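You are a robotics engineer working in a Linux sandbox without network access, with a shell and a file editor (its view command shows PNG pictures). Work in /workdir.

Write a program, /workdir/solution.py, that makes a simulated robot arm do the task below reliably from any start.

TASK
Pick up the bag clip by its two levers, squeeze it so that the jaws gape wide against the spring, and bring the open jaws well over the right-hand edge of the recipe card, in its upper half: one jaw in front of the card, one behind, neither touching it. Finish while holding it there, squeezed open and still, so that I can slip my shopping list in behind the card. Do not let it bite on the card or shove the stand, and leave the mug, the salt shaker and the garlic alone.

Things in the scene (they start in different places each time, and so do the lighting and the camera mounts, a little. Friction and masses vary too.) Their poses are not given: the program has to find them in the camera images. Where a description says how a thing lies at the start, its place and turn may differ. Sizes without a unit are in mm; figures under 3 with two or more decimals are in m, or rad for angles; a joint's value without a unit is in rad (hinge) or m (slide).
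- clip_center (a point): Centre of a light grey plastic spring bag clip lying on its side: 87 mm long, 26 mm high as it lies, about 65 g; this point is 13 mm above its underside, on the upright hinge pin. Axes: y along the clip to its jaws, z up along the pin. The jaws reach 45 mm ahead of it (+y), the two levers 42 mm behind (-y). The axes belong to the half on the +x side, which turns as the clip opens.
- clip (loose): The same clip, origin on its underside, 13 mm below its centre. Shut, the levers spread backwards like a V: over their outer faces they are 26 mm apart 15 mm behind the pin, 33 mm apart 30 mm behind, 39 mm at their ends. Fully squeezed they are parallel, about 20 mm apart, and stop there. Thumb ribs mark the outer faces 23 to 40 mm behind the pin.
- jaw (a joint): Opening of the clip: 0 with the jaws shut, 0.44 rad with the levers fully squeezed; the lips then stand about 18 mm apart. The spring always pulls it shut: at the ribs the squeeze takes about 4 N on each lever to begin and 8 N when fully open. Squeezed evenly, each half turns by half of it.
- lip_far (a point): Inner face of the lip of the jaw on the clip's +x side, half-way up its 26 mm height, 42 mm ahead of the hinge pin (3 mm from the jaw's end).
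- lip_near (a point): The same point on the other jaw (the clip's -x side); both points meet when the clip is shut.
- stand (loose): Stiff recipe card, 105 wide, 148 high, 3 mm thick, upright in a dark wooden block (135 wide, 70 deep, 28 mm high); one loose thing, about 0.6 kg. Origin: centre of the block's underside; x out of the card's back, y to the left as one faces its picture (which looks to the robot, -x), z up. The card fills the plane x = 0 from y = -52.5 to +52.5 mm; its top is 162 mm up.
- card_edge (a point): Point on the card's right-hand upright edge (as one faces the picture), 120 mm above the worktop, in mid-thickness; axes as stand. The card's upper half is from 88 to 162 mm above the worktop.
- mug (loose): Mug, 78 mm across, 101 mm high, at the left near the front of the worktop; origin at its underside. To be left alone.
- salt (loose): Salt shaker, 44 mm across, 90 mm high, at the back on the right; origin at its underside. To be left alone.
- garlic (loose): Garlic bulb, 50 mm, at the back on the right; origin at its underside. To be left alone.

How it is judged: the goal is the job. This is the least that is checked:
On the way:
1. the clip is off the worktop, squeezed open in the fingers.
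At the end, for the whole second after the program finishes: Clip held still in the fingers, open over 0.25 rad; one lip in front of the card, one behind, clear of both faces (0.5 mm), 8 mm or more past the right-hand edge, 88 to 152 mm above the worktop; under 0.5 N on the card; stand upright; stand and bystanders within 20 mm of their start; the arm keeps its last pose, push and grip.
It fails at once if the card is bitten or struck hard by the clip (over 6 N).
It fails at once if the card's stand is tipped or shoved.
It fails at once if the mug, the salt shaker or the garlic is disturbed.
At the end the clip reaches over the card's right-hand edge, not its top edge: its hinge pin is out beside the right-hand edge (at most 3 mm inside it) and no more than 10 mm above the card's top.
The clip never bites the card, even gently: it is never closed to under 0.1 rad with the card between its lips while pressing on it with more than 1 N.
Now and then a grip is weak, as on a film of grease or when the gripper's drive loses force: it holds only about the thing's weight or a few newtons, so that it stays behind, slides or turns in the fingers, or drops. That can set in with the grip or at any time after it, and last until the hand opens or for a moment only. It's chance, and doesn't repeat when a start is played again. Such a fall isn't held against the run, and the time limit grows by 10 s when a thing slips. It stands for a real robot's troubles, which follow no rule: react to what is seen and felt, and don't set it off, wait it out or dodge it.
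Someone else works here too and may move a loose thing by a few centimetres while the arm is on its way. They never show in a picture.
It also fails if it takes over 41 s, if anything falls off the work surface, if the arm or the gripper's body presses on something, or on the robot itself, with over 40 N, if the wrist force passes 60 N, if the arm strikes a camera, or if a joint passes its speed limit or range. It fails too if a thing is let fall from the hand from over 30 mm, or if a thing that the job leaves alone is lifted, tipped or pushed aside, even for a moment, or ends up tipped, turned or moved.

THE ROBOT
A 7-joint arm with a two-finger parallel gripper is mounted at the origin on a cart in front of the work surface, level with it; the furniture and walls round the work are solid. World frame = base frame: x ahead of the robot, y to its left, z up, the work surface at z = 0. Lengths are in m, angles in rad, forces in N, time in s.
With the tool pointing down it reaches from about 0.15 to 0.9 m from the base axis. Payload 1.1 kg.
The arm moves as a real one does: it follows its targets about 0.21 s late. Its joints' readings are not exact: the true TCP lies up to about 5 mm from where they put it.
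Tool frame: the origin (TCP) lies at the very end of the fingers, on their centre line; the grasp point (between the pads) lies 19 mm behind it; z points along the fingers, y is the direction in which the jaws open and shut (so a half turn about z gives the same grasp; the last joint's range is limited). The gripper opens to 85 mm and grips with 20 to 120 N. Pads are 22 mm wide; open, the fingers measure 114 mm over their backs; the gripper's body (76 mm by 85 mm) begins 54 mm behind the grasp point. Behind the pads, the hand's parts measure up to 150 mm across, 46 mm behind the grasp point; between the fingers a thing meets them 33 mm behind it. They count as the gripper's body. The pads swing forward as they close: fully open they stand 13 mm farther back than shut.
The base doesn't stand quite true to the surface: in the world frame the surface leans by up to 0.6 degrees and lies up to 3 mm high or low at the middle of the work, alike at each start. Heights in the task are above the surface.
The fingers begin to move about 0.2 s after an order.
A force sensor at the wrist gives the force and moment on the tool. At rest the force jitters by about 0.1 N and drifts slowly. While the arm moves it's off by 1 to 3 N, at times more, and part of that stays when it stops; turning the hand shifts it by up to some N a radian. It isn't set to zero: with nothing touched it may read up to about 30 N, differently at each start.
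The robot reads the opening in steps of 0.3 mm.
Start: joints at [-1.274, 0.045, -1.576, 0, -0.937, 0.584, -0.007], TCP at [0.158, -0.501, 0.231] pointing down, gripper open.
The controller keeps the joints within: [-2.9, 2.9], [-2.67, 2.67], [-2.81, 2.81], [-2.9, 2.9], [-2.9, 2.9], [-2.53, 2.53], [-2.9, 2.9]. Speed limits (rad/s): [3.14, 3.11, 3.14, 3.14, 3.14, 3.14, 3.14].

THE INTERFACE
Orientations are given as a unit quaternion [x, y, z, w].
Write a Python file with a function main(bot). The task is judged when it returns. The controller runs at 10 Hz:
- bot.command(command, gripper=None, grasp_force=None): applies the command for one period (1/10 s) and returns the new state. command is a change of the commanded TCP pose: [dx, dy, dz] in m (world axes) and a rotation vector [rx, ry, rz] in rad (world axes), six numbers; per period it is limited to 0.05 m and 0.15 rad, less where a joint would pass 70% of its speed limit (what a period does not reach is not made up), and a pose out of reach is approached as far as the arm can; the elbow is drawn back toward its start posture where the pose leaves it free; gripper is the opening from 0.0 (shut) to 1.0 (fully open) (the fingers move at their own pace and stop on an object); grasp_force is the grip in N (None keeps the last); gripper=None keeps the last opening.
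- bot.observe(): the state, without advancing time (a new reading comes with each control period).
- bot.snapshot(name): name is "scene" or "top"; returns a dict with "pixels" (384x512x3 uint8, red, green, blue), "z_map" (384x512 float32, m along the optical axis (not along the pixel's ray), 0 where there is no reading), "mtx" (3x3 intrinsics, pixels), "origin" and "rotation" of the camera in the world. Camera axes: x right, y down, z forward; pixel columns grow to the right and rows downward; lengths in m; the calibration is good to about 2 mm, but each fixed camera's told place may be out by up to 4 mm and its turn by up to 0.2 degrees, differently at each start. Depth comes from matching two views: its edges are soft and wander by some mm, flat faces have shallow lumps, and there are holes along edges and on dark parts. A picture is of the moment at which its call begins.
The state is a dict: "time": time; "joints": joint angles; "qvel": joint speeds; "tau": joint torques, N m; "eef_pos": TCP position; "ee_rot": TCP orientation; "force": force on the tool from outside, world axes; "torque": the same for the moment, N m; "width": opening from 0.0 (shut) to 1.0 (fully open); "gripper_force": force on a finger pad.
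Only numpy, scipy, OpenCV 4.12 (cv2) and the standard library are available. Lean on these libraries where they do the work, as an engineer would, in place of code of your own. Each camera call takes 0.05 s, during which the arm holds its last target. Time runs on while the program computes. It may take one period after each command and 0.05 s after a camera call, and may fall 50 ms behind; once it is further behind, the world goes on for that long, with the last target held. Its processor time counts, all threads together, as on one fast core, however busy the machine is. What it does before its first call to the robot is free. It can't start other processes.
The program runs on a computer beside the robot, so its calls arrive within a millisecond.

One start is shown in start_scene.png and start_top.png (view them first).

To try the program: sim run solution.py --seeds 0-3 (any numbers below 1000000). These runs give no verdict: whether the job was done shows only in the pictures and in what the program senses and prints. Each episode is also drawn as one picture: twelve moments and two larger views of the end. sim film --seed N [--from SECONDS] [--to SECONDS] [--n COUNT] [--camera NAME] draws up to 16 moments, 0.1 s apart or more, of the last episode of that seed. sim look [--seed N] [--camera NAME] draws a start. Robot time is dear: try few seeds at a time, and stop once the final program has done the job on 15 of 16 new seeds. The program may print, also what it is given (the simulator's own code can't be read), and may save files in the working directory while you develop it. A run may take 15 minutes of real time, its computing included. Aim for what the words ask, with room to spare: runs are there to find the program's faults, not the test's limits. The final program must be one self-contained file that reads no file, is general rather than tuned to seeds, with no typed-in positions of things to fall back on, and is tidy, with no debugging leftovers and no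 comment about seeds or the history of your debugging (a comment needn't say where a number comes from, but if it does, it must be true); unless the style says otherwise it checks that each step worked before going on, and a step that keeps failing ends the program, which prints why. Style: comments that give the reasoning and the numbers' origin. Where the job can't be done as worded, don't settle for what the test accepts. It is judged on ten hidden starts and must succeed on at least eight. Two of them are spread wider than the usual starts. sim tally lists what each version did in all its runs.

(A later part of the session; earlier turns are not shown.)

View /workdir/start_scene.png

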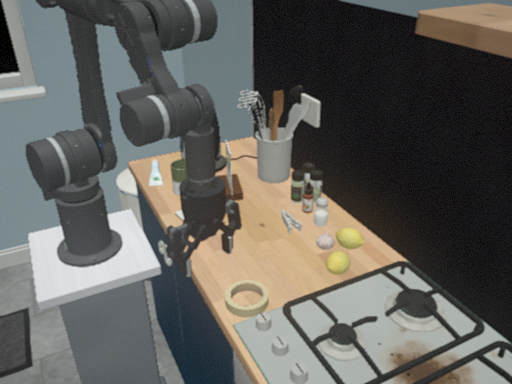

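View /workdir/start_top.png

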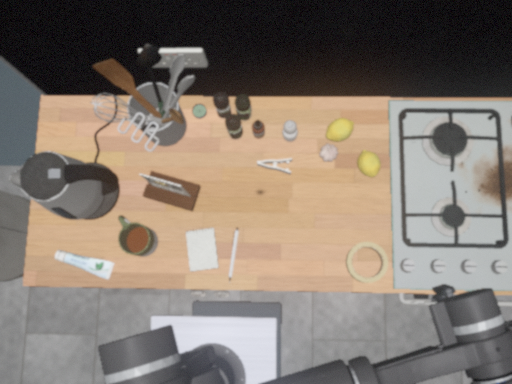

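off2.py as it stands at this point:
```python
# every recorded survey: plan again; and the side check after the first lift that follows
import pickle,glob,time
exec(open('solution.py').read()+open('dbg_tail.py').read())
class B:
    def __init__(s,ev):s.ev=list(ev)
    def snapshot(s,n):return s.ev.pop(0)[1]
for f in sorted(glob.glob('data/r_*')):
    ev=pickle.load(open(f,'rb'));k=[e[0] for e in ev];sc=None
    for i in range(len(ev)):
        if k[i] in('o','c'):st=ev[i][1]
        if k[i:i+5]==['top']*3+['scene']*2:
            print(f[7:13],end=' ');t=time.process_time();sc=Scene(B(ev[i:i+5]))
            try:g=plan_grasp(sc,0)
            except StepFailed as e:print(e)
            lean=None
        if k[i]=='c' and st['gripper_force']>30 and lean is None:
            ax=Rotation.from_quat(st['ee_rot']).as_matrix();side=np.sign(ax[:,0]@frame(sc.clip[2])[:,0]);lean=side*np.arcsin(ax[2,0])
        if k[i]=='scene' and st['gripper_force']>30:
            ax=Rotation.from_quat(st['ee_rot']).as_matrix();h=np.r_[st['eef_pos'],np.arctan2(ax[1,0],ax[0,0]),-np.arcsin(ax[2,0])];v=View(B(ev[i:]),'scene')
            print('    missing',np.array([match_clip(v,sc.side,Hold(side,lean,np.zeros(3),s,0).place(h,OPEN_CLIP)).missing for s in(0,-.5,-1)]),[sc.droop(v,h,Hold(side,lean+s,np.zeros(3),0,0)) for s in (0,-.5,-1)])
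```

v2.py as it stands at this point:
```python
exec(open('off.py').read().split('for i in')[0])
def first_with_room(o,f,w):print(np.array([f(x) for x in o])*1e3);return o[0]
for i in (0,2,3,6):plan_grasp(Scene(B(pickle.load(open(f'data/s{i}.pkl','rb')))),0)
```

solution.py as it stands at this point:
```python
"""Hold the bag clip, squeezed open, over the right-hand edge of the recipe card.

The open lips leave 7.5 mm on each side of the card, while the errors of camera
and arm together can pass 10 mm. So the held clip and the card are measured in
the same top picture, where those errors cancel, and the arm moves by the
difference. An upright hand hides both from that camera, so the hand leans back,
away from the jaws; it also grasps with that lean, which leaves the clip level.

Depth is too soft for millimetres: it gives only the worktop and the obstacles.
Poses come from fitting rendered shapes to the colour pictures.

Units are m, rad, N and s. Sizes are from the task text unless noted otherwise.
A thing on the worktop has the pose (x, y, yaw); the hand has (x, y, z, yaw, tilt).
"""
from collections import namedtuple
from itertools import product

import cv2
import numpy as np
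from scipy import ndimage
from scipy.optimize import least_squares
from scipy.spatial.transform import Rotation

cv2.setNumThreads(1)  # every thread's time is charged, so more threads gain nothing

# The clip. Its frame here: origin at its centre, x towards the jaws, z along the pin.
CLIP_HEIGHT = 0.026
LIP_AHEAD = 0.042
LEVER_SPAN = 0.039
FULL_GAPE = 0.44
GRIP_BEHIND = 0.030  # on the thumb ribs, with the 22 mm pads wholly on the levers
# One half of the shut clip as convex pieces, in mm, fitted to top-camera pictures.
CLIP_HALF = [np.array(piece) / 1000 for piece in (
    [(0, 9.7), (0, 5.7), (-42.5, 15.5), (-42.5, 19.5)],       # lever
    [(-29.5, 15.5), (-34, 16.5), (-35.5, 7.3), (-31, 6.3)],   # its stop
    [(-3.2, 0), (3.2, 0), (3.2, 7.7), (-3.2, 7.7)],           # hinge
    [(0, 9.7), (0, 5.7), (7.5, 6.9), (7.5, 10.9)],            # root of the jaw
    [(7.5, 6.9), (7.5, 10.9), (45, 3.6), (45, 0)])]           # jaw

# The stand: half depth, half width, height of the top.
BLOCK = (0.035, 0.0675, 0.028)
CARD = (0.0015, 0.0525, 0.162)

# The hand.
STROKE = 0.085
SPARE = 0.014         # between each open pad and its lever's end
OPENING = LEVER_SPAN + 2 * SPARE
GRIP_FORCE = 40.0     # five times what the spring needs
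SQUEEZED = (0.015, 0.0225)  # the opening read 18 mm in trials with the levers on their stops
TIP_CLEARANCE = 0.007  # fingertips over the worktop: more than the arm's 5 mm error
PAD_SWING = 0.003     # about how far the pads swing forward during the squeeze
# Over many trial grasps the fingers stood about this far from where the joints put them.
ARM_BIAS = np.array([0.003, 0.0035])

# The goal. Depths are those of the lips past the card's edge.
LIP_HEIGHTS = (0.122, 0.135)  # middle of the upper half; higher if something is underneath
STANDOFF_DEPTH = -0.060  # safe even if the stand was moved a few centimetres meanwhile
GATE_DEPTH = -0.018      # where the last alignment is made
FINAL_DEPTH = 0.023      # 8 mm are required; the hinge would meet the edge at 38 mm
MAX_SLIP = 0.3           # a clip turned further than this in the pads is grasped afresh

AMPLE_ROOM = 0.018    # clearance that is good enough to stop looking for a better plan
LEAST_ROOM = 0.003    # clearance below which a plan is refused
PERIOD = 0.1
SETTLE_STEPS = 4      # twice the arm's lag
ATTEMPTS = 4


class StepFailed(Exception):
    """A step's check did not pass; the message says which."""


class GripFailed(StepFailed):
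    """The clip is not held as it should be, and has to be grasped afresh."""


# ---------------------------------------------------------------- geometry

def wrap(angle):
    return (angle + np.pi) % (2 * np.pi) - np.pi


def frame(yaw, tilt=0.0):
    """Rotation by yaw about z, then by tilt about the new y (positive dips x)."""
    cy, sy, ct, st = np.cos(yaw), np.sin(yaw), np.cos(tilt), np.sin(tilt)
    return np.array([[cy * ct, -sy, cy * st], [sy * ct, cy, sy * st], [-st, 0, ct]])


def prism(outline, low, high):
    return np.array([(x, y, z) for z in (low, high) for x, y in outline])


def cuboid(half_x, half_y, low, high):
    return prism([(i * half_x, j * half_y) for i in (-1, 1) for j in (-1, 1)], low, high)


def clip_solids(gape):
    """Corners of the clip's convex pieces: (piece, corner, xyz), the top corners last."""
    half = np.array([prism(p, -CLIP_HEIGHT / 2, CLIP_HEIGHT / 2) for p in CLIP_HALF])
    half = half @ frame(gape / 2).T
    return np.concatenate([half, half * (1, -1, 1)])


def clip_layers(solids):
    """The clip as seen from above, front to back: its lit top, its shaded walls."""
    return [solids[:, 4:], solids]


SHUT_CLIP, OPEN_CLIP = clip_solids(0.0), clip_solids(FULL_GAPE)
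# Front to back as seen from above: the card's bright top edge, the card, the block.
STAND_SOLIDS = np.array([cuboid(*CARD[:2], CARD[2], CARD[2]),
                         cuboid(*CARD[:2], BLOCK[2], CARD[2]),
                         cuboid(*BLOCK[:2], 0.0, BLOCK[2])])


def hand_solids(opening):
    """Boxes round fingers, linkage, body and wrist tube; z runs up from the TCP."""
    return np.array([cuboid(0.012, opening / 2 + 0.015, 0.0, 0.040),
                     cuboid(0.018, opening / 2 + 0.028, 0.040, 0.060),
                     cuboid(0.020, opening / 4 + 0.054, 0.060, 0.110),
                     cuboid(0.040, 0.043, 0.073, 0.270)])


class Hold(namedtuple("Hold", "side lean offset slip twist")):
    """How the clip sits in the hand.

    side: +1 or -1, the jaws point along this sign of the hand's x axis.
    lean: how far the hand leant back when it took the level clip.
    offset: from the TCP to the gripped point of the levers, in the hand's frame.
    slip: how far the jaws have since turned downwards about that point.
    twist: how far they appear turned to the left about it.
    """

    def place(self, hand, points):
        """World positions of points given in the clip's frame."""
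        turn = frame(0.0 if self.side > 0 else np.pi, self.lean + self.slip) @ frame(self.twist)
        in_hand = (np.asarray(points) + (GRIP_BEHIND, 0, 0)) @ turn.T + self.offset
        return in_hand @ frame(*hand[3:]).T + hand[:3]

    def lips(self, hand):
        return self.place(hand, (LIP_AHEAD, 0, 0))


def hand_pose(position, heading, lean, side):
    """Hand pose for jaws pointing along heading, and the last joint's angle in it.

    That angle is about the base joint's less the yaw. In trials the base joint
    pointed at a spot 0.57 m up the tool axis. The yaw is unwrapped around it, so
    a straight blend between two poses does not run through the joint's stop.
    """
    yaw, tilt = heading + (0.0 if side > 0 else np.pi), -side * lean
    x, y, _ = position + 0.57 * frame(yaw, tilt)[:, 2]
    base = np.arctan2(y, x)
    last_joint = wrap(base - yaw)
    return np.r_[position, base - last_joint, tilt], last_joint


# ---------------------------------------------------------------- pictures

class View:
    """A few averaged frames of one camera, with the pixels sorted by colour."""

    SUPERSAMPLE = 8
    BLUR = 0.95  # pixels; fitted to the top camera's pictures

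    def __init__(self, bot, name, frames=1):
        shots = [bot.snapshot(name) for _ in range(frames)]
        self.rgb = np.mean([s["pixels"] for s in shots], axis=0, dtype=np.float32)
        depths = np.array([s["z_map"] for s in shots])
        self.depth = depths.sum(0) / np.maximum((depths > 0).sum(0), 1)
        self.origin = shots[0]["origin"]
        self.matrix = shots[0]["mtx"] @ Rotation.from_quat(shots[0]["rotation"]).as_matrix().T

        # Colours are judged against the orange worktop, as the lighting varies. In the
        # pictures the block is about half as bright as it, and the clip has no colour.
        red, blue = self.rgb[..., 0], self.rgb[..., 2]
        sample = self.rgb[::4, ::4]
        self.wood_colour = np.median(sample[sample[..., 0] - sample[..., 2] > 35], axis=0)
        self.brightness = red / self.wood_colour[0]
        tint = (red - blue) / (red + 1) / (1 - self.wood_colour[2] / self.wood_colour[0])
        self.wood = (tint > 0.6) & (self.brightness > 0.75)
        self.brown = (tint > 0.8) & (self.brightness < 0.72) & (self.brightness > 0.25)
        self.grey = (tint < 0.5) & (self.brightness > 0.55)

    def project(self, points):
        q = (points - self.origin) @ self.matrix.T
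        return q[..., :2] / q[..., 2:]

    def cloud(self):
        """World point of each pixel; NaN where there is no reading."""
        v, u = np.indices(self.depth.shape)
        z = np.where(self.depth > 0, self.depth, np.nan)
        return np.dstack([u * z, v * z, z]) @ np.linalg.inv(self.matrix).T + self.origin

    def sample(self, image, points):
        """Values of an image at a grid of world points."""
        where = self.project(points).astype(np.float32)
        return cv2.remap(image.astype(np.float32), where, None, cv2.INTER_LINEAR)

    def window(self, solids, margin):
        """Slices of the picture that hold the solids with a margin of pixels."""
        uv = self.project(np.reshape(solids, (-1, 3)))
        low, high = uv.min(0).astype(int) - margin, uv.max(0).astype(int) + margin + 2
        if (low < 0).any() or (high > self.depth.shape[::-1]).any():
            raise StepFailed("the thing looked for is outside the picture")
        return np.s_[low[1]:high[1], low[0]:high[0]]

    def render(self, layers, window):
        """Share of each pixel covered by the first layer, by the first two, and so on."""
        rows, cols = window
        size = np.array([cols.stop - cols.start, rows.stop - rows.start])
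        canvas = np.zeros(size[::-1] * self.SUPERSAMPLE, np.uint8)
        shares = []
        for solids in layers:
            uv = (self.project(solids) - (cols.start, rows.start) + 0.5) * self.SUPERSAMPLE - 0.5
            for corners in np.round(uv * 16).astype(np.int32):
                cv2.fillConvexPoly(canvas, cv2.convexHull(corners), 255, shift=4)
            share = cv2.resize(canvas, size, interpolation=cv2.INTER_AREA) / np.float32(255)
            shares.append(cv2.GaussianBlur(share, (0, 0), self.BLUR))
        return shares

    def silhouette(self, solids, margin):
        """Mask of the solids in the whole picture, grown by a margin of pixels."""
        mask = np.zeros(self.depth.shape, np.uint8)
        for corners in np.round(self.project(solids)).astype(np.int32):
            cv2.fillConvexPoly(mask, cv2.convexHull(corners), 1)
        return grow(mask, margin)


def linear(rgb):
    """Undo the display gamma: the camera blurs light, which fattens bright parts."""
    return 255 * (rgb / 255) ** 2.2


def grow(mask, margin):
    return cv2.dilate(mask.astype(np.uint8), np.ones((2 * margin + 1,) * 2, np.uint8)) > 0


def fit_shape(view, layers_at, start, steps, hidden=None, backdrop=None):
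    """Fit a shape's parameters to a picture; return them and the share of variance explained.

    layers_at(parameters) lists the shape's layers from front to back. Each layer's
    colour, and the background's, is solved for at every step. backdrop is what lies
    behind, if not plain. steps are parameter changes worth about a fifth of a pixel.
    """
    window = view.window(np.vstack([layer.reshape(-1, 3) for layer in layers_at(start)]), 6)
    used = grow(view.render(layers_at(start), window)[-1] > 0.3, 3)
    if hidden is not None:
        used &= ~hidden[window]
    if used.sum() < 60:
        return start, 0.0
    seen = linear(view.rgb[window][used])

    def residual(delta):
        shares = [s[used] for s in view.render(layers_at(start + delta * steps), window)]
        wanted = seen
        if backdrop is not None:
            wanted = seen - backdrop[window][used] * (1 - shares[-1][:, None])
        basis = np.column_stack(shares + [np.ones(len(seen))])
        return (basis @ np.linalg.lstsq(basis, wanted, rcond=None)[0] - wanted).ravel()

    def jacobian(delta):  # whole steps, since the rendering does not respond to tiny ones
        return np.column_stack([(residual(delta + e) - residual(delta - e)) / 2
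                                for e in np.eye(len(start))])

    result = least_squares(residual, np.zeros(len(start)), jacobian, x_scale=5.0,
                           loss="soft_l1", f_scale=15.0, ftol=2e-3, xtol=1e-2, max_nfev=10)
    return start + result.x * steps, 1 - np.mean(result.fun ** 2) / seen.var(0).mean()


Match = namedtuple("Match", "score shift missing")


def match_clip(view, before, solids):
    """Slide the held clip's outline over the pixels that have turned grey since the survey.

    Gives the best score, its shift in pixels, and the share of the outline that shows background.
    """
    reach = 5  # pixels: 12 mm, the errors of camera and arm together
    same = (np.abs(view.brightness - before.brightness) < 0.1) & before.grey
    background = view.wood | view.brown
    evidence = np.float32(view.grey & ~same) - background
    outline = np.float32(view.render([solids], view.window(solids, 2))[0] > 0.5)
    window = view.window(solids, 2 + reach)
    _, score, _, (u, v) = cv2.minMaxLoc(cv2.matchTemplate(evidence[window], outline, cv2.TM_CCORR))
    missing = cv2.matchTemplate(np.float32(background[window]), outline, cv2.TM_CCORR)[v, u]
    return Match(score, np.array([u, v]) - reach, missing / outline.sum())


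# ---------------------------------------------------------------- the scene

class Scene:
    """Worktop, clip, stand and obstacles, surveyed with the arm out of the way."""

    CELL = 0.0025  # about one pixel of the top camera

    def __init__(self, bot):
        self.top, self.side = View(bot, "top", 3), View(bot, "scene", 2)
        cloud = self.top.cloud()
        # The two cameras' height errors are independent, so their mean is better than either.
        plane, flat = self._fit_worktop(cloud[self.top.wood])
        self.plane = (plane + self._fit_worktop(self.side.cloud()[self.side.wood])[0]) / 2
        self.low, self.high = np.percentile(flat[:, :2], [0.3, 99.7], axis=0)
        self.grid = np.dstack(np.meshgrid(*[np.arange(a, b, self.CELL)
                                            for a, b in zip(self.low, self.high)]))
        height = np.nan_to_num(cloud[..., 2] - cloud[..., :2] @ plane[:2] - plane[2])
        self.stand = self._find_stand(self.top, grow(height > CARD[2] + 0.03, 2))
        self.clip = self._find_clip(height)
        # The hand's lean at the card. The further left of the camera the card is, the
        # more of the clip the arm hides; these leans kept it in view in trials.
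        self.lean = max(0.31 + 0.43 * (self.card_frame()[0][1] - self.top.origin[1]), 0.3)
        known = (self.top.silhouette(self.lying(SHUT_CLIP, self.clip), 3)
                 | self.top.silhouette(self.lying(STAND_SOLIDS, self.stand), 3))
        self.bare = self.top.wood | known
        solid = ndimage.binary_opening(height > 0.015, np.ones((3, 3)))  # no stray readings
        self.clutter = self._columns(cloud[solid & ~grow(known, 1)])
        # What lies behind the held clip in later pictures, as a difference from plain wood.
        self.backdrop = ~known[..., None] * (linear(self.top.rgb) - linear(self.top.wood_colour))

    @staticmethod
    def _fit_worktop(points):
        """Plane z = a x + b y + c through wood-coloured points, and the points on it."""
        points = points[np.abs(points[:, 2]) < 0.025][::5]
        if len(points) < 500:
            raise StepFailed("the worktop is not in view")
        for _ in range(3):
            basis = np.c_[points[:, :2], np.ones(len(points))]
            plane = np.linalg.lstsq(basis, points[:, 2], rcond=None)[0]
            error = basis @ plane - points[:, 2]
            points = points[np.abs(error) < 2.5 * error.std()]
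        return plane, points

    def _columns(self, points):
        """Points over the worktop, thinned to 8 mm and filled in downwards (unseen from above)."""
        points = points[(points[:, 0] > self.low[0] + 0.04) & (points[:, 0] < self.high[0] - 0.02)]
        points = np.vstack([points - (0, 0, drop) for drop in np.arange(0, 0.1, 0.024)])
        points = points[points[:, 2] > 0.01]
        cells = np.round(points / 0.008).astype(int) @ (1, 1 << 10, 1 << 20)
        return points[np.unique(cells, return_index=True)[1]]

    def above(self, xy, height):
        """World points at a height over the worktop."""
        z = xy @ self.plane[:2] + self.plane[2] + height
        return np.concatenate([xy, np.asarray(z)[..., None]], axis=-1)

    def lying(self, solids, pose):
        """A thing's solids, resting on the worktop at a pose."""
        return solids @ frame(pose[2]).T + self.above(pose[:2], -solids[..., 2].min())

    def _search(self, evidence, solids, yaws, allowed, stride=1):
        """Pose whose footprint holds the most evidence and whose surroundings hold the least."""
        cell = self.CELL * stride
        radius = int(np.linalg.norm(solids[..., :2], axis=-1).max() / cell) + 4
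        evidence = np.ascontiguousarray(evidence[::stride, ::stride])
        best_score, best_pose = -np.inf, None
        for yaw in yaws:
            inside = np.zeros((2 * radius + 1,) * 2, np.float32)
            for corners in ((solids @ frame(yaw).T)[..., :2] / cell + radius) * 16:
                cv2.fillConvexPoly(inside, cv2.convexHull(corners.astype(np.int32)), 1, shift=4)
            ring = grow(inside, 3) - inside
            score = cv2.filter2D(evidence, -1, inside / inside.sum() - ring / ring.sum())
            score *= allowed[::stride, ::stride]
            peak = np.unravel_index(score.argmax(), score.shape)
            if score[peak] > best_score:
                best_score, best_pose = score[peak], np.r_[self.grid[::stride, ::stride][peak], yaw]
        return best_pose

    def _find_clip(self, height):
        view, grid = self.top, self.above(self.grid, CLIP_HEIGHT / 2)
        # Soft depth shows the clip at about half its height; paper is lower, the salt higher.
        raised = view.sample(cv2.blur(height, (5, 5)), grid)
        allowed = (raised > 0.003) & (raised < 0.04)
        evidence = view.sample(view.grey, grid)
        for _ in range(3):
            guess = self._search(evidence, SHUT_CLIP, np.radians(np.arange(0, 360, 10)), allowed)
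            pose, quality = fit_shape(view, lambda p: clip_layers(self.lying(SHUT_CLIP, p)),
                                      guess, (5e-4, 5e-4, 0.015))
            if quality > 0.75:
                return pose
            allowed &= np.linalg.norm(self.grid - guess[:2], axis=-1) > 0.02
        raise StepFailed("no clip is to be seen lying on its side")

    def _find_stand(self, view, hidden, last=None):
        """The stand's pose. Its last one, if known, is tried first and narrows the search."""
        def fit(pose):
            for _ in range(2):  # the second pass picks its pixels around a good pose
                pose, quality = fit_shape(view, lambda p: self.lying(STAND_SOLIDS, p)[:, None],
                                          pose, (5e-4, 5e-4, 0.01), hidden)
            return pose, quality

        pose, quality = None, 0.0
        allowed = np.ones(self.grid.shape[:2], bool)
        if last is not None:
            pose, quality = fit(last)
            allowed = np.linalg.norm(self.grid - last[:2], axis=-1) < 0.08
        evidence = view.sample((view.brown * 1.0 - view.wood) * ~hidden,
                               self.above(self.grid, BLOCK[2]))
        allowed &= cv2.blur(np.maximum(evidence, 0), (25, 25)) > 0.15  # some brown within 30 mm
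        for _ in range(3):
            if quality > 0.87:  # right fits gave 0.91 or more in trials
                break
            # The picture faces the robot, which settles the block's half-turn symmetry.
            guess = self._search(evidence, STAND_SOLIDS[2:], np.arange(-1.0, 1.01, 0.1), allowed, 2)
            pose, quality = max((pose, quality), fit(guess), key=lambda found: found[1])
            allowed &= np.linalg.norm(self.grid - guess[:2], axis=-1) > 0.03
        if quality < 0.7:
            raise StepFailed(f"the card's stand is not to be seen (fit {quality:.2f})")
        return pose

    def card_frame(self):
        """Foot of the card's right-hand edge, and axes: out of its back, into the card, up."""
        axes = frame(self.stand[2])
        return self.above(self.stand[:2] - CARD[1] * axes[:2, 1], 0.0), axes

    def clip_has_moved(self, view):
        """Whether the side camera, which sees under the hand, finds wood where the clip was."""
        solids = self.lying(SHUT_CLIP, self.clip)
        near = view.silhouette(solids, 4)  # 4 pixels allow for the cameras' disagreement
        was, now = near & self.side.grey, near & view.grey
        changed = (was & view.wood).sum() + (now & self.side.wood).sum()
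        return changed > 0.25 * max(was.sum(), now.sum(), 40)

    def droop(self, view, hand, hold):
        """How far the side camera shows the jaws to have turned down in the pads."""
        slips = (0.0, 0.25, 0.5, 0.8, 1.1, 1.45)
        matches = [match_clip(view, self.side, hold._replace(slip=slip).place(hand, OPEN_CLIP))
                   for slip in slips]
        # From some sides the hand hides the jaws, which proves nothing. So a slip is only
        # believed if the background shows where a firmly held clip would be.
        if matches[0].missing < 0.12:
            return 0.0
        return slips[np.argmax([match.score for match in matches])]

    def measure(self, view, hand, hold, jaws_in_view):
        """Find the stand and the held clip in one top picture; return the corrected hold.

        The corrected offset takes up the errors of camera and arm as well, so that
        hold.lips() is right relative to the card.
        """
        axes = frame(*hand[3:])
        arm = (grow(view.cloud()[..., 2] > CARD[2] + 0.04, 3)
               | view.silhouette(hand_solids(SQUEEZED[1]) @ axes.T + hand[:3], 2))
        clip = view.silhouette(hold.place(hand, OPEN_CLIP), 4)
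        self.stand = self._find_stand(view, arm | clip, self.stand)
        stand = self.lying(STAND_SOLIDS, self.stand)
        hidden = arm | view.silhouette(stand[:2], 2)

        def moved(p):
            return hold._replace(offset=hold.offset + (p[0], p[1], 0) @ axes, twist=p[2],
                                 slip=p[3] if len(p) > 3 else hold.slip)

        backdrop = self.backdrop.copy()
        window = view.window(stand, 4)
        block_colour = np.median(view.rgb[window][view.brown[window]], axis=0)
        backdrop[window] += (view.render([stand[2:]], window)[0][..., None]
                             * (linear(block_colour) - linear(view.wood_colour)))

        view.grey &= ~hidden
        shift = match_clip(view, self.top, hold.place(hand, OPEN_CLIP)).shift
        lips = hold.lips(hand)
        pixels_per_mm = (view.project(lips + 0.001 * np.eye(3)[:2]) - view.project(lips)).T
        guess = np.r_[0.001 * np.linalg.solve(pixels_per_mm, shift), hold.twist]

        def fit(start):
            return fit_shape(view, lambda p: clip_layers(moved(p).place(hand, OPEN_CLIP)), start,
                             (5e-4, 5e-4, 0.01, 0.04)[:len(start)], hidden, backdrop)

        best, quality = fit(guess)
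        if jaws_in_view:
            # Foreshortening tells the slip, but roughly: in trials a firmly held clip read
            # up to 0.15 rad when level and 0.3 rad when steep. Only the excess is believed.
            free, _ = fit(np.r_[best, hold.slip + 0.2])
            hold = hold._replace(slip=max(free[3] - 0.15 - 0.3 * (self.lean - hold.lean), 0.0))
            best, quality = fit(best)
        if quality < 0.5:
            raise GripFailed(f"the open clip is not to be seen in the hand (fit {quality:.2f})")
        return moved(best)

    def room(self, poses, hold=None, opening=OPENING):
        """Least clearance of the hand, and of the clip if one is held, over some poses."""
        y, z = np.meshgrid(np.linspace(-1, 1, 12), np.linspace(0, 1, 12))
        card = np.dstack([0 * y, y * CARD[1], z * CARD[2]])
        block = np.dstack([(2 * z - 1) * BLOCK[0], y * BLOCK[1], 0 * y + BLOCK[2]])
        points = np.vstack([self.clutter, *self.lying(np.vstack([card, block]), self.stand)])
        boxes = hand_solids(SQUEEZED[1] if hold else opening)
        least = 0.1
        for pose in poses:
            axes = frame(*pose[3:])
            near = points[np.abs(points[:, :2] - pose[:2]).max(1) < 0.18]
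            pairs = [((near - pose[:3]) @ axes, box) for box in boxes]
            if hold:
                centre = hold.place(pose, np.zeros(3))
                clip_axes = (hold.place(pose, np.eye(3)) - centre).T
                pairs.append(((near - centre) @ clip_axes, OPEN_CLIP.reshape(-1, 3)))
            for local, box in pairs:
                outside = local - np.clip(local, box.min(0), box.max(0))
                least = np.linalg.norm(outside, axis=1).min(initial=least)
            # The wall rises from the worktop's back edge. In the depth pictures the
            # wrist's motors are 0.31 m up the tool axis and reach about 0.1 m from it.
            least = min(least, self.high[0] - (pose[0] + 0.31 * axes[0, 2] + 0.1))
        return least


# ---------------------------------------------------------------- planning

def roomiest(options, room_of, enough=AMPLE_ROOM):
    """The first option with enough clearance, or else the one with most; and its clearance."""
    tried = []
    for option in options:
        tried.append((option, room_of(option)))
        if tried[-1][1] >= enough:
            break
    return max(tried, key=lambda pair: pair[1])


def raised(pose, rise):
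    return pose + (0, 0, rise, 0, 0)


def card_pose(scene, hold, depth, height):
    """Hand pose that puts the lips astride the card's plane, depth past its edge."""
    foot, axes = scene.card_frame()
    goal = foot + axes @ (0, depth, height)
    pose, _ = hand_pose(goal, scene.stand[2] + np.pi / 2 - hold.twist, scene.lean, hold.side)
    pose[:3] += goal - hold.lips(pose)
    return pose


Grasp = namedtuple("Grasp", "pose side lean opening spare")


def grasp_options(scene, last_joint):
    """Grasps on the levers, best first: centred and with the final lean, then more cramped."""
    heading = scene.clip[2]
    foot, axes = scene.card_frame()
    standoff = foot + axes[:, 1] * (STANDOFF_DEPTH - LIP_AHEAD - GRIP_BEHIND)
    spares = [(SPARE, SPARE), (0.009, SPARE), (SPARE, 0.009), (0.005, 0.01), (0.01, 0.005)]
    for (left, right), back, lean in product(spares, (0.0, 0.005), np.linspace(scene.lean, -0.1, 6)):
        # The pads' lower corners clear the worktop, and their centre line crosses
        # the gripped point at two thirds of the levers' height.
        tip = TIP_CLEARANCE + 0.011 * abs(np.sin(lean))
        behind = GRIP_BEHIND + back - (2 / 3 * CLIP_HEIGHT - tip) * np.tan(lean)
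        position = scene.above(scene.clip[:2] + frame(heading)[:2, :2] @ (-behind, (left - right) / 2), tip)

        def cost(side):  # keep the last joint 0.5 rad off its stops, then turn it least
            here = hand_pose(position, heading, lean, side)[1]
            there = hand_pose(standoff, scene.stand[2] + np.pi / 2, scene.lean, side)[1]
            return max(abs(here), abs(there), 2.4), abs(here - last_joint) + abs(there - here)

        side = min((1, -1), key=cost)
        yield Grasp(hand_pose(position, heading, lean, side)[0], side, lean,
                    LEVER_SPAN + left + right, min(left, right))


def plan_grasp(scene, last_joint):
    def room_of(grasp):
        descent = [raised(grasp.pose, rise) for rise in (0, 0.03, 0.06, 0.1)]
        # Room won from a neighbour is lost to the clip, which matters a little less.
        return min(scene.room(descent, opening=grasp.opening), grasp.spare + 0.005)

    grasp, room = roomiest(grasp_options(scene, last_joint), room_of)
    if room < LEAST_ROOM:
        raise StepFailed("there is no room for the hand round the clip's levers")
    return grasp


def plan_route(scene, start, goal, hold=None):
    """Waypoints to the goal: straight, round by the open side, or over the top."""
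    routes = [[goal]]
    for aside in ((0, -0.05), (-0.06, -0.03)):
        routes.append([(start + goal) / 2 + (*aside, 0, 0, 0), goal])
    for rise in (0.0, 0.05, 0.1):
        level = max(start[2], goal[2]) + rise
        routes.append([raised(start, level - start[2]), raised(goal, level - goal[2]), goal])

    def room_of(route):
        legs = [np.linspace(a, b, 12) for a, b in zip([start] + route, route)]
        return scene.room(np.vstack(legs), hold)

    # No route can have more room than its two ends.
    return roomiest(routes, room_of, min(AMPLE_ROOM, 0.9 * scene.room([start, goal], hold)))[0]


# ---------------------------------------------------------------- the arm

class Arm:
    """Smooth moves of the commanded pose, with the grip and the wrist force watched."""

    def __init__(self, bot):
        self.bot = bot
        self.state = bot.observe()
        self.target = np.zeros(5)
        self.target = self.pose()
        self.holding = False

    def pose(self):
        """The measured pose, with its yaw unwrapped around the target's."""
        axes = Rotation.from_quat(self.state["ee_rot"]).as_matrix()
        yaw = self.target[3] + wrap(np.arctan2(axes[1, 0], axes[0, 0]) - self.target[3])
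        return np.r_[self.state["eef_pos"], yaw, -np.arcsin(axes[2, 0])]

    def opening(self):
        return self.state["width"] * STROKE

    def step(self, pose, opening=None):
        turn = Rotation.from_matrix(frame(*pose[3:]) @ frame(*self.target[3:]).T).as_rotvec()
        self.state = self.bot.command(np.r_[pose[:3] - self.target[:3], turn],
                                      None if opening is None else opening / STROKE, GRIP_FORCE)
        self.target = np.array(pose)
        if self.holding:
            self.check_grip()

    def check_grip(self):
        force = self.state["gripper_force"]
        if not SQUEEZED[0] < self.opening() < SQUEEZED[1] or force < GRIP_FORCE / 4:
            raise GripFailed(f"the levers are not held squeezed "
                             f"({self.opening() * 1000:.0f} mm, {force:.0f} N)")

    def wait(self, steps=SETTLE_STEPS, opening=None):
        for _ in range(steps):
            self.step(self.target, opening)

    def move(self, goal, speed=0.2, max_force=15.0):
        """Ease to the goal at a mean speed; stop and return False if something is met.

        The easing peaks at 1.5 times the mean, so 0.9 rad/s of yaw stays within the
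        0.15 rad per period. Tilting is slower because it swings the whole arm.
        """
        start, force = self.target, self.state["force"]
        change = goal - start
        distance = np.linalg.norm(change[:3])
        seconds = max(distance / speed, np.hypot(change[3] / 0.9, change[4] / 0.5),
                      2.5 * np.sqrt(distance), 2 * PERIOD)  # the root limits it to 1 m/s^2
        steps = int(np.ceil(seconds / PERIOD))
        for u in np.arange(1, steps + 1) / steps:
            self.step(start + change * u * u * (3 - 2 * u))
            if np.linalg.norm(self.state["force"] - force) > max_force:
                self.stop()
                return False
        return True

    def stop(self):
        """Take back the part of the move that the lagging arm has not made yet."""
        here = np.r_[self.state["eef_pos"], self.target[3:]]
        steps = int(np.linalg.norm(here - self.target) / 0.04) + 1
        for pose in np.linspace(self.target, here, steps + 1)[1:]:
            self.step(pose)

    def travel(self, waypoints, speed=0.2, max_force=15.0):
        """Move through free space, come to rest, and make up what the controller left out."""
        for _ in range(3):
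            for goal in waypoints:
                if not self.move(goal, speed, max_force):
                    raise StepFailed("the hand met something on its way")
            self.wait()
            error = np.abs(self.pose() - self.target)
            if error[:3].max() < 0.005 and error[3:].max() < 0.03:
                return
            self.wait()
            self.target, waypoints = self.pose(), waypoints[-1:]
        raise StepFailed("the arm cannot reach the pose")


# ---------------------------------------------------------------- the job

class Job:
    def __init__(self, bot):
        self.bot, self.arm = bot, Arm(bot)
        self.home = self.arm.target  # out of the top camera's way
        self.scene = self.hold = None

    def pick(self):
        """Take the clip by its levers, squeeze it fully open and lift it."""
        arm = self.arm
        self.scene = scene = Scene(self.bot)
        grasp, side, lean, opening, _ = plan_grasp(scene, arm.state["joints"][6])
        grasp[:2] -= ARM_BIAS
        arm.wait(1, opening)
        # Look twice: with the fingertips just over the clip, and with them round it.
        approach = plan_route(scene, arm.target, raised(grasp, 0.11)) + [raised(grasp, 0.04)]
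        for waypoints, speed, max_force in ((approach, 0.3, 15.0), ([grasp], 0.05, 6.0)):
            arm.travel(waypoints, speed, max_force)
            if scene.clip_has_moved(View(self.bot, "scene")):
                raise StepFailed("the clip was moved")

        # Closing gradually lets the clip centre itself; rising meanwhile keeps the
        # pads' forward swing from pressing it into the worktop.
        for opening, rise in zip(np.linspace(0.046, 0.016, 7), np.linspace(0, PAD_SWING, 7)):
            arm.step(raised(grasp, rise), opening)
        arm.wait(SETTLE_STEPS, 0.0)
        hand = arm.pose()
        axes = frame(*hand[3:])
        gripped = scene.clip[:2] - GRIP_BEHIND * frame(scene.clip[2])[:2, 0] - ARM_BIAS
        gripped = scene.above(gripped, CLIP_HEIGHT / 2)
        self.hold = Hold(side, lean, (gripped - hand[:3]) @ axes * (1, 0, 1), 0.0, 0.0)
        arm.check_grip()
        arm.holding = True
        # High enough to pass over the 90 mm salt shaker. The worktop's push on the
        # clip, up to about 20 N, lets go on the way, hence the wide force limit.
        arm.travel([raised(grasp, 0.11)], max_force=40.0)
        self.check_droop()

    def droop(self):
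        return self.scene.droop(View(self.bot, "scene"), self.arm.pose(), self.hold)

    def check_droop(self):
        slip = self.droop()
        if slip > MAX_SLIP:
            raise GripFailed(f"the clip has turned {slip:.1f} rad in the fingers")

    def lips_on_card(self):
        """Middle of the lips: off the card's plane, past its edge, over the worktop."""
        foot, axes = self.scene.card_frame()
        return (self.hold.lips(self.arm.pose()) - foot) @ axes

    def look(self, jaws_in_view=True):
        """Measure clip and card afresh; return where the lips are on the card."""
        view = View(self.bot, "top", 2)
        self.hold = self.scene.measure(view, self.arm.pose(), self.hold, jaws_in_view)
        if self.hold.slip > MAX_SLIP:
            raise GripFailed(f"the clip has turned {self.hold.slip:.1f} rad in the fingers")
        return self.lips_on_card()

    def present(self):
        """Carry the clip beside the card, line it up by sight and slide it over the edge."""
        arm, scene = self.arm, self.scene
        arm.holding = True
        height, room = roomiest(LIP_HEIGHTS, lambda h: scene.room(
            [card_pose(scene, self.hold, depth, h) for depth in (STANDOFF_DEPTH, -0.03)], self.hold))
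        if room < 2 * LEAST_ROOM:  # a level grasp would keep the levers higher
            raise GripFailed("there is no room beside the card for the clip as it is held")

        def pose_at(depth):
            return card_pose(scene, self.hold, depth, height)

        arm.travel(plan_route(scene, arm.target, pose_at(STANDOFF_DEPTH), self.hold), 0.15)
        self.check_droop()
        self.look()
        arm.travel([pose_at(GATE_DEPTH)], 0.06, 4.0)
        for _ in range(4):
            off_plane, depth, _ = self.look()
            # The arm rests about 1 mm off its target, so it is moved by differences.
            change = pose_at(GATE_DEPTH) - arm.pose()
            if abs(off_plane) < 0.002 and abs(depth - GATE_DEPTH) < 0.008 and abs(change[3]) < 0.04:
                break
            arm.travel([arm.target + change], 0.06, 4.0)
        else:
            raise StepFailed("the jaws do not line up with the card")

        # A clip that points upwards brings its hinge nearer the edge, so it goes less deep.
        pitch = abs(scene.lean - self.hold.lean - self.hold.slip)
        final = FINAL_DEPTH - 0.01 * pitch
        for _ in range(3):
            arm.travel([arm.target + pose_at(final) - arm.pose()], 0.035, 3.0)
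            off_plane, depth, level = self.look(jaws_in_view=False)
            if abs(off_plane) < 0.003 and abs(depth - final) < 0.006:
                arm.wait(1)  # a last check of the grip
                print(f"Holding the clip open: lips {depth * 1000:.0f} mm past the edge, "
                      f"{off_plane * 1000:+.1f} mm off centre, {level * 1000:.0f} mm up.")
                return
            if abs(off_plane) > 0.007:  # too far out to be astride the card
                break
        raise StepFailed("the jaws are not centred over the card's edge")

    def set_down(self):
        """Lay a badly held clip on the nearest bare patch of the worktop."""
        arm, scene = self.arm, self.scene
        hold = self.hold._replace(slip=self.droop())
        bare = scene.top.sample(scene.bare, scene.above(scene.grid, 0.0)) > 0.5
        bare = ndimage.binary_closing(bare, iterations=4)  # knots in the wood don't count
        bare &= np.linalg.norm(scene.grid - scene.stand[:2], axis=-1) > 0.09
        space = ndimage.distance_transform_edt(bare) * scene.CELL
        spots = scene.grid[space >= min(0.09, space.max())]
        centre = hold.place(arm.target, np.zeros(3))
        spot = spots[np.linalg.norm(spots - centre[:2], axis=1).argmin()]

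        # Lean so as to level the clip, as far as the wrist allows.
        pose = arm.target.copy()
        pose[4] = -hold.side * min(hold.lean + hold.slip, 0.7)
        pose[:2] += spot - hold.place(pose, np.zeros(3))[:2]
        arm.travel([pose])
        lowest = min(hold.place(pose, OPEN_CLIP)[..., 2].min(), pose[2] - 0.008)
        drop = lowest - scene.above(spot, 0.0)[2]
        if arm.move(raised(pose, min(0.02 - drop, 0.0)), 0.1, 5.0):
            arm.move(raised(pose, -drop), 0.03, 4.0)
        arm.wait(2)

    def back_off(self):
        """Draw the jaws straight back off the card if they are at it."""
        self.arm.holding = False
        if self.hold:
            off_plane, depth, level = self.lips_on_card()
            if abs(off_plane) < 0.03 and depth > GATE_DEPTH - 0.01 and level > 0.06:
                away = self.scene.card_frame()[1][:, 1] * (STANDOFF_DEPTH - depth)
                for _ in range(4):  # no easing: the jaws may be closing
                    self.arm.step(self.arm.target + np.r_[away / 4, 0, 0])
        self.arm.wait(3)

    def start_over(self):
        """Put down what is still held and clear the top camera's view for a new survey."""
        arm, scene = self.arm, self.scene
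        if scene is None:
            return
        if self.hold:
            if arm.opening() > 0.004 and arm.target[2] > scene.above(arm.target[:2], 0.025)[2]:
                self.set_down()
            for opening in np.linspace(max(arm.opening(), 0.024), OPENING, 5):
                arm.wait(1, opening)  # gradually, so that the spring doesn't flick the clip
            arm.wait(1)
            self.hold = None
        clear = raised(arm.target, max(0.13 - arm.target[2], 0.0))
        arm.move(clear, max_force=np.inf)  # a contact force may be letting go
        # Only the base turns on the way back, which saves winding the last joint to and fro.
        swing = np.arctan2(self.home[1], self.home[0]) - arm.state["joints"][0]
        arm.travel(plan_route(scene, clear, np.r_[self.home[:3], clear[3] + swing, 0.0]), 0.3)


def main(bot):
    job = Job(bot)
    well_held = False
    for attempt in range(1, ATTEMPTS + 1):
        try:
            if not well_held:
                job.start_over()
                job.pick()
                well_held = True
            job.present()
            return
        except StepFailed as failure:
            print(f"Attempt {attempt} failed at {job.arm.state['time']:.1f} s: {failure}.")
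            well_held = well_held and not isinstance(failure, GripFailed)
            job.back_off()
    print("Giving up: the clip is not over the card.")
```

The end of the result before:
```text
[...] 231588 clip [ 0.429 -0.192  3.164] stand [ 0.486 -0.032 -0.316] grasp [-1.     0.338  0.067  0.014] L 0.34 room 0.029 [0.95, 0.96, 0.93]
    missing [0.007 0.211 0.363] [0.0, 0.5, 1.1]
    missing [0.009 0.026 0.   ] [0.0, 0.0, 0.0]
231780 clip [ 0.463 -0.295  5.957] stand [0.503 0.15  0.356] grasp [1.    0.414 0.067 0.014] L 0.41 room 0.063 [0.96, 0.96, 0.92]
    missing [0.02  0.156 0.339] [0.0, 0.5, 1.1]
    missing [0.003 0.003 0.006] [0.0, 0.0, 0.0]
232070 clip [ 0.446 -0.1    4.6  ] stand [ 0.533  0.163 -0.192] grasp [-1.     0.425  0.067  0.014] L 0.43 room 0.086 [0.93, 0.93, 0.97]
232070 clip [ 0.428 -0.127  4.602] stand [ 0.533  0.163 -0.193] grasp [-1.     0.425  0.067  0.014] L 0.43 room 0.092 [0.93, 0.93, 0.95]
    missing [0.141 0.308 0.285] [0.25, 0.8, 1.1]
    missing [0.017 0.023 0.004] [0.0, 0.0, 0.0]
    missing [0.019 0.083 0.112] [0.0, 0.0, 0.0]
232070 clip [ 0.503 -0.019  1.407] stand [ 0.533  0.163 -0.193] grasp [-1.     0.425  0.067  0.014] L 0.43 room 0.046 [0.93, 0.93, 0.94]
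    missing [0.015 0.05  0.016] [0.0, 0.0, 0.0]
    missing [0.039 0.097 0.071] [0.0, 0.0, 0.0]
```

```bash
cd /workdir; cat > ed.py <<'E'
s=open('solution.py').read()
def r(a,b,n=1):
    global s
    assert s.count(a)==n,(a,s.count(a))
    s=s.replace(a,b)
def between(a,b,new):
    global s
    i=s.index(a);j=s.index(b,i);s=s[:i]+new+s[j:]
def save():open('solution.py','w').write(s)
E
python3 - <<'E'
from ed import *
r('''    same = (np.abs(view.brightness - before.brightness) < 0.1) & before.grey
    background = view.wood | view.brown
    evidence = np.float32(view.grey & ~same) - background''','''    same = np.abs(view.brightness - before.brightness) < 0.1
    background = view.wood | (view.brown & before.brown & same)
    evidence = np.float32(view.grey & ~(before.grey & same)) - background''')
r("missing < 0.12","missing < 0.15")
between("    heading = scene.clip[2]\n    foot","        def cost",'''    foot, axes = scene.card_frame()
    standoff = foot + axes[:, 1] * (STANDOFF_DEPTH - LIP_AHEAD - GRIP_BEHIND)
    leans = np.linspace(scene.lean, -0.1, 6)
    # Gaps to the left and right lever, turn of the hand, shift towards the levers' ends, lean.
    # A turn of half the gape lays one finger close along its lever.
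    usual = product([(SPARE, SPARE), (0.009, SPARE), (SPARE, 0.009)], [0.0], [0.0], leans)
    cramped = product([(0.005, 0.01), (0.01, 0.005)], (0.0, FULL_GAPE / 2, -FULL_GAPE / 2),
                      (0.0, 0.005), leans[::2])
    for (left, right), turn, back, lean in chain(usual, cramped):
        # The pads' lower corners clear the worktop, and their centre line crosses
        # the gripped point at two thirds of the levers' height.
        tip = TIP_CLEARANCE + 0.011 * abs(np.sin(lean))
        behind = GRIP_BEHIND + back - (2 / 3 * CLIP_HEIGHT - tip) * np.tan(lean)
        heading = scene.clip[2] + turn
        lever_ends = scene.clip[:2] - LEVER_LENGTH * frame(scene.clip[2])[:2, 0]
        shift = frame(heading)[:2, :2] @ (LEVER_LENGTH - behind, (left - right) / 2)
        position = scene.above(lever_ends + shift, tip)

''')
r("import product","import chain, product")
r("LEVER_SPAN = 0.039\n","LEVER_LENGTH = 0.042\nLEVER_SPAN = 0.039\n")
save()
E
python3 off2.py | cut -c1-125 | grep -E "missing|201355"
cat > v2.py <<'E'
exec(open('off2.py').read().split('for f in')[0])
ev=pickle.load(open('data/r_201355.pkl','rb'));k=[e[0] for e in ev];i=[i for i in range(len(k)) if k[i:i+5]==['top']*3+['scene']*2][1]
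sc=Scene(B(ev[i:]));print(sc.clip);t=time.process_time()
print(np.round([sc.room([g.pose],None,g.opening)*1e3 for g in grasp_options(sc,0)],1),time.process_time()-t)
E
python3 v2.py
```

```text
201355 clip [ 0.401 -0.371  4.91 ] stand [ 0.542  0.009 -0.257] grasp [1.    0.264 0.067 0.014] L 0.36 room 0.015 [0.95, 0.95
201355 clip [ 0.382 -0.382  4.906] stand [ 0.542  0.009 -0.257] grasp [ 1.    -0.009  0.054  0.005] L 0.36 room 0.004 [0.95, 
201355 clip [ 0.382 -0.382  4.905] stand [ 0.542  0.009 -0.257] grasp [ 1.    -0.009  0.054  0.005] L 0.36 room 0.003 [0.95, 
201355 clip [ 0.382 -0.382  4.907] stand [ 0.542  0.009 -0.257] grasp [1.    0.173 0.054 0.005] L 0.36 room 0.010 [0.95, 0.95
    missing [0.015 0.044 0.058] [0.0, 0.0, 0.0]
    missing [0.02  0.039 0.029] [0.0, 0.0, 0.0]
    missing [0.018 0.008 0.009] [0.0, 0.0, 0.0]
    missing [0.    0.035 0.008] [0.0, 0.0, 0.0]
    missing [0.025 0.298 0.532] [0.0, 0.5, 1.1]
    missing [0.044 0.256 0.   ] [0.0, 0.5, 0.0]
    missing [0.01 0.   0.  ] [0.0, 0.0, 0.0]
    missing [0.039 0.043 0.014] [0.0, 0.0, 0.0]
    missing [0.057 0.129 0.251] [0.0, 0.0, 1.1]
    missing [0.014 0.167 0.126] [0.0, 0.5, 0.0]
    missing [0.057 0.331 0.169] [0.0, 0.5, 1.1]
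    missing [ 0.006 -0.     0.005] [0.0, 0.0, 0.0]
    missing [0.007 0.109 0.233] [0.0, 0.0, 1.1]
    missing [0.026 0.022 0.016] [0.0, 0.0, 0.0]
    missing [0.037 0.278 0.148] [0.0, 0.8, 0.0]
    missing [0.072 0.062 0.073] [0.0, 0.0, 0.0]
    missing [0.064 0.326 0.572] [0.0, 0.5, 1.1]
    missing [0.022 0.089 0.095] [0.0, 0.0, 0.0]
    missing [0.01  0.116 0.08 ] [0.0, 0.0, 0.0]
    missing [0.034 0.024 0.01 ] [0.0, 0.0, 0.0]
    missing [0.007 0.208 0.356] [0.0, 0.5, 1.1]
    missing [0.009 0.022 0.014] [0.0, 0.0, 0.0]
    missing [0.02  0.156 0.339] [0.0, 0.5, 1.1]
    missing [0.003 0.003 0.006] [0.0, 0.0, 0.0]
    missing [0.141 0.308 0.272] [0.0, 0.8, 1.1]
    missing [0.017 0.005 0.   ] [0.0, 0.0, 0.0]
    missing [0.01  0.051 0.082] [0.0, 0.0, 0.0]
    missing [0.015 0.029 0.012] [0.0, 0.0, 0.0]
    missing [0.034 0.06  0.044] [0.0, 0.0, 0.0]
[ 0.382 -0.382  4.906]
[0.  0.  0.  0.  0.  0.  0.  0.  0.  0.  0.  0.  0.  0.  0.  0.  0.  0.  0.  0.  0.  0.  0.  0.  0.  0.  0.  0.  0.  0.  0.  0.  0.  2.7 2.9 2.6 1.4 1.4 1.4 2.3 2.3 2.  4.1 4.1 4.1 4.1 4.1 4.1 0.
 0.  0.  2.9 3.  2.6] 0.05732478399999996
```

```bash
cd /workdir; python3 - <<'E'
from ed import *
between("    def set_down","    def back_off",'''    def set_down(self):
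        """Lay a badly held clip on its side on the nearest bare patch of the worktop."""
        arm, scene, hold = self.arm, self.scene, self.hold
        spot = scene.bare_spot(hold.place(arm.target, np.zeros(3))[:2])

        # Turn at least 1 rad out of the side camera's line of sight, so that it sees the droop.
        sight = np.arctan2(*(spot - scene.side.origin[:2])[::-1])
        options = []
        for heading in sight + np.array([1.0, 1.57, 2.14, -1.0, -1.57, -2.14]):
            position = np.r_[spot - GRIP_BEHIND / 2 * frame(heading)[:2, 0], max(arm.target[2], 0.12)]
            pose, last_joint = hand_pose(position, heading, hold.lean, hold.side)
            if abs(last_joint) < 2.6:
                options.append(pose)
        options.sort(key=lambda p: abs(p[3] - arm.target[3]))
        pose, _ = roomiest(options, lambda p: scene.room([p, raised(p, 0.02 - p[2])], hold))
        arm.move(raised(arm.target, pose[2] - arm.target[2]), max_force=40.0)
        arm.travel(plan_route(scene, arm.target, pose, hold._replace(slip=HANGING)))

        hold = hold._replace(slip=self.droop())
        ground = scene.above(spot, 0.0)[2]
        touching = raised(pose, ground - hold.place(pose, OPEN_CLIP)[..., 2].min())
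        arm.move(raised(touching, 0.015), 0.08, 5.0)
        # With the levers off their stops only the spring holds the clip, so it gives way
        # to the worktop; drawing the hand back and down then swings it level about its tip.
        arm.wait(2, RELAXED)
        arm.move(touching, 0.04, 20.0)
        level = hold._replace(slip=0.0)
        lying = raised(pose, ground - level.place(pose, OPEN_CLIP)[..., 2].min())
        lying[:2] += (hold.lips(pose) - level.lips(pose))[:2]
        arm.move(lying, 0.08, 20.0)
        arm.wait(1)

''')
r('''    def card_frame(self):''','''    def bare_spot(self, near):
        """The nearest point with 0.1 m of bare wood all round: room for clip and hand."""
        bare = self.top.sample(self.bare, self.above(self.grid, 0.0)) > 0.5
        bare = ndimage.binary_closing(bare, iterations=4)  # knots in the wood don't count
        bare &= np.linalg.norm(self.grid - self.stand[:2], axis=-1) > np.hypot(*BLOCK[:2])
        space = ndimage.distance_transform_edt(bare) * self.CELL
        spots = self.grid[space >= min(0.1, space.max())]
        return spots[np.linalg.norm(spots - near, axis=1).argmin()]

    def card_frame(self):''')
r("TIP_CLEARANCE =","RELAXED = 0.025       # an opening at which the levers are off their stops\nTIP_CLEARANCE =")
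r("max(arm.opening(), 0.024)","max(arm.opening(), RELAXED)")
r("0.8, 1.1, 1.45)","0.8, 1.1, HANGING)")
r("\nAMPLE_ROOM =","HANGING = 1.5            # the slip of a clip that dangles from the pads\n\nAMPLE_ROOM =")
save()
E
cat > inj.py <<'E'

_n=[0];_mode=[None];_last=[None];_g=[None]
def _cmd(s,c,g,f):
    if _mode[0] is None:
        k='%06d'%(abs(s.ev[1][1]['origin'][0])*1e6)
        _mode[0]={'219547':(30,5,.036,1),'213292':(12,6,.037,1),'207418':(30,4,.034,0),'210053':(35,4,.05,0)}.get(k,(9999,0,0,0));print('inject',_mode[0])
    t,d,w,hide=_mode[0]
    if g is not None:_g[0]=g
    if _n[0] or (_last[0] and _last[0]['gripper_force']>30):_n[0]+=1
    r=s.b.command(c,w/.085 if t<=_n[0]<t+d else _g[0],f)
    if hide and t<=_n[0]<t+d+5:r=dict(r,width=.018/.085,gripper_force=38.)
    _last[0]=r;s.ev.append(('c',r));return r
_Rec.command=_cmd
E
cat solution.py dbg_tail.py inj.py > dbg.py; sim run dbg.py --seeds 9,10,12,14,15
```

```text
seed 9: ran (20.7 s, 0.85 s of it while the program computed)
  peaks (forces smoothed over 0.04 s; joint_speed as a share of its limit): {'wrist_N': 19.14, 'joint_speed': 0.43}; upsets: ['clip was moved 22 mm at 1.8 s']
  printed:
    clip [ 0.401 -0.371  4.91 ] stand [ 0.542  0.009 -0.257] grasp [1.    0.264 0.067 0.014] L 0.36 room 0.015 [0.95, 0.95, 0.93]
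    inject (9999, 0, 0, 0)
    Attempt 1 failed at 3.2 s: the clip was moved.
    clip [ 0.382 -0.382  4.906] stand [ 0.542  0.009 -0.257] grasp [ 1.    -0.009  0.054  0.005] L 0.36 room 0.009 [0.95, 0.95, 0.94]
     look 16.4 [ 11.7 -49.4 122.8] off [10.1 -7.   0.7] slip 0.00 tw -0.064 [0.94, 0.94, 0.89, 0.92, 0.89] F [-4.7 -2.1 -6.6]
     look 17.6 [  1.1 -18.1 123. ] off [ 9.9 -6.8  0.8] slip 0.00 tw -0.072 [0.94, 0.94, 0.94, 0.96, 0.95] F [-4.9 -2.6 -6.1]
     look 19.2 [ -0.   18.6 121.7] off [ 9.5 -6.8  1. ] slip 0.00 tw -0.075 [0.95, 0.95, 0.94] F [-4.9 -2.6 -6.3]
    Holding the clip open: lips 19 mm past the edge, -0.0 mm off centre, 122 mm up.
    data/r_201355.pkl max|j7| 2.01
seed 10: ran (29.77 s, 0.42 s of it while the program computed)
  peaks (forces smoothed over 0.04 s; joint_speed as a share of its limit): {'wrist_N': 16.69, 'joint_speed': 0.35}
  printed:
    clip [ 0.43  -0.291  2.595] stand [ 0.465  0.068 -0.144] grasp [-1.     0.378  0.067  0.014] L 0.38 room 0.038 [0.95, 0.95, 0.95]
    inject (30, 5, 0.036, 1)
     droop 8.8 0.8
    Attempt 1 failed at 8.8 s: the clip has turned 0.8 rad in the fingers.
     droop 10.5 1.5
    clip [ 0.477 -0.165  2.075] stand [ 0.465  0.068 -0.144] grasp [-1.    -0.1    0.067  0.014] L 0.38 room 0.021 [0.95, 0.95, 0.88]
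     look 25.5 [  3.7 -52.  123. ] off [-9.2  2.3  0.6] slip 0.00 tw -0.012 [0.95, 0.95, 0.92, 0.92, 0.92] F [ 2.7 13.4  7.4]
     look 26.7 [  0.7 -19.3 122.6] off [-8.1  2.1  1. ] slip 0.00 tw -0.022 [0.95, 0.95, 0.97, 0.97, 0.97] F [ 3.1 13.4  7.2]
     look 28.3 [ -0.7  18.7 122. ] off [-8.3  3.   0.9] slip 0.00 tw -0.001 [0.96, 0.96, 0.95] F [ 2.6 13.6  7.2]
    Holding the clip open: lips 19 mm past the edge, -0.7 mm off centre, 122 mm up.
    data/r_219547.pkl max|j7| 1.15
seed 12: ran (20.47 s, 1.57 s of it while the program computed)
  peaks (forces smoothed over 0.04 s; joint_speed as a share of its limit): {'wrist_N': 17.19, 'joint_speed': 0.25}
  printed:
    clip [ 0.475 -0.264  2.996] stand [ 0.463  0.088 -0.258] grasp [-1.     0.292  0.067  0.014] L 0.39 room 0.027 [0.96, 0.96, 0.95]
    inject (12, 6, 0.037, 1)
     droop 7.0 0.8
    Attempt 1 failed at 7.0 s: the clip has turned 0.8 rad in the fingers.
     droop 8.4 1.5
    Attempt 2 failed at 14.6 s: there is no room for the hand round the clip's levers.
    Attempt 3 failed at 16.4 s: there is no room for the hand round the clip's levers.
    Attempt 4 failed at 18.2 s: there is no room for the hand round the clip's levers.
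    Giving up: the clip is not over the card.
    data/r_213292.pkl max|j7| 0.44
seed 14: ran (30.54 s, 0.44 s of it while the program computed)
  peaks (forces smoothed over 0.04 s; joint_speed as a share of its limit): {'wrist_N': 13.81, 'joint_speed': 0.48}
  printed:
    clip [ 0.396 -0.178  5.757] stand [0.449 0.086 0.284] grasp [1.    0.388 0.067 0.014] L 0.39 room 0.100 [0.93, 0.93, 0.92]
    inject (30, 4, 0.034, 0)
    Attempt 1 failed at 8.7 s: the levers are not held squeezed (31 mm, 4 N).
    clip [ 0.46  -0.083  0.106] stand [0.449 0.086 0.284] grasp [1.    0.388 0.067 0.014] L 0.39 room 0.045 [0.93, 0.93, 0.91]
     look 26.3 [  5.5 -46.3 123.4] off [10.1 -2.3 -4.3] slip 0.00 tw -0.043 [0.93, 0.93, 0.94, 0.94, 0.94] F [ 5.6  3.9 -2.9]
     look 27.3 [  0.8 -18.4 122.9] off [10.2 -2.8 -4.3] slip 0.00 tw -0.045 [0.93, 0.93, 0.96, 0.96, 0.96] F [ 5.6  4.1 -3.1]
     look 29.0 [  0.4  22.9 121.9] off [10.  -2.5 -4.2] slip 0.00 tw -0.057 [0.94, 0.94, 0.95] F [ 5.1  4.  -2.9]
    Holding the clip open: lips 23 mm past the edge, +0.4 mm off centre, 122 mm up.
    data/r_207418.pkl max|j7| 2.33
seed 15: ran (24.02 s, 1.32 s of it while the program computed)
  peaks (forces smoothed over 0.04 s; joint_speed as a share of its limit): {'wrist_N': 14.96, 'joint_speed': 0.32}
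  printed:
    clip [ 0.409 -0.174  4.682] stand [0.441 0.131 0.225] grasp [-1.     0.31   0.067  0.014] L 0.41 room 0.023 [0.95, 0.95, 0.95]
    inject (35, 4, 0.05, 0)
    Attempt 1 failed at 10.8 s: the levers are not held squeezed (31 mm, 4 N).
    Attempt 2 failed at 18.3 s: no clip is to be seen lying on its side.
    Attempt 3 failed at 20.0 s: no clip is to be seen lying on its side.
    Attempt 4 failed at 21.8 s: no clip is to be seen lying on its side.
    Giving up: the clip is not over the card.
    data/r_210053.pkl max|j7| 1.51
seed 9 drawn, picture: /workdir/pics/film_31_9.png
seed 10 drawn, picture: /workdir/pics/film_31_10.png
seed 12 drawn, picture: /workdir/pics/film_31_12.png
seed 14 drawn, picture: /workdir/pics/film_31_14.png
seed 15 drawn, picture: /workdir/pics/film_31_15.png
5 run
```

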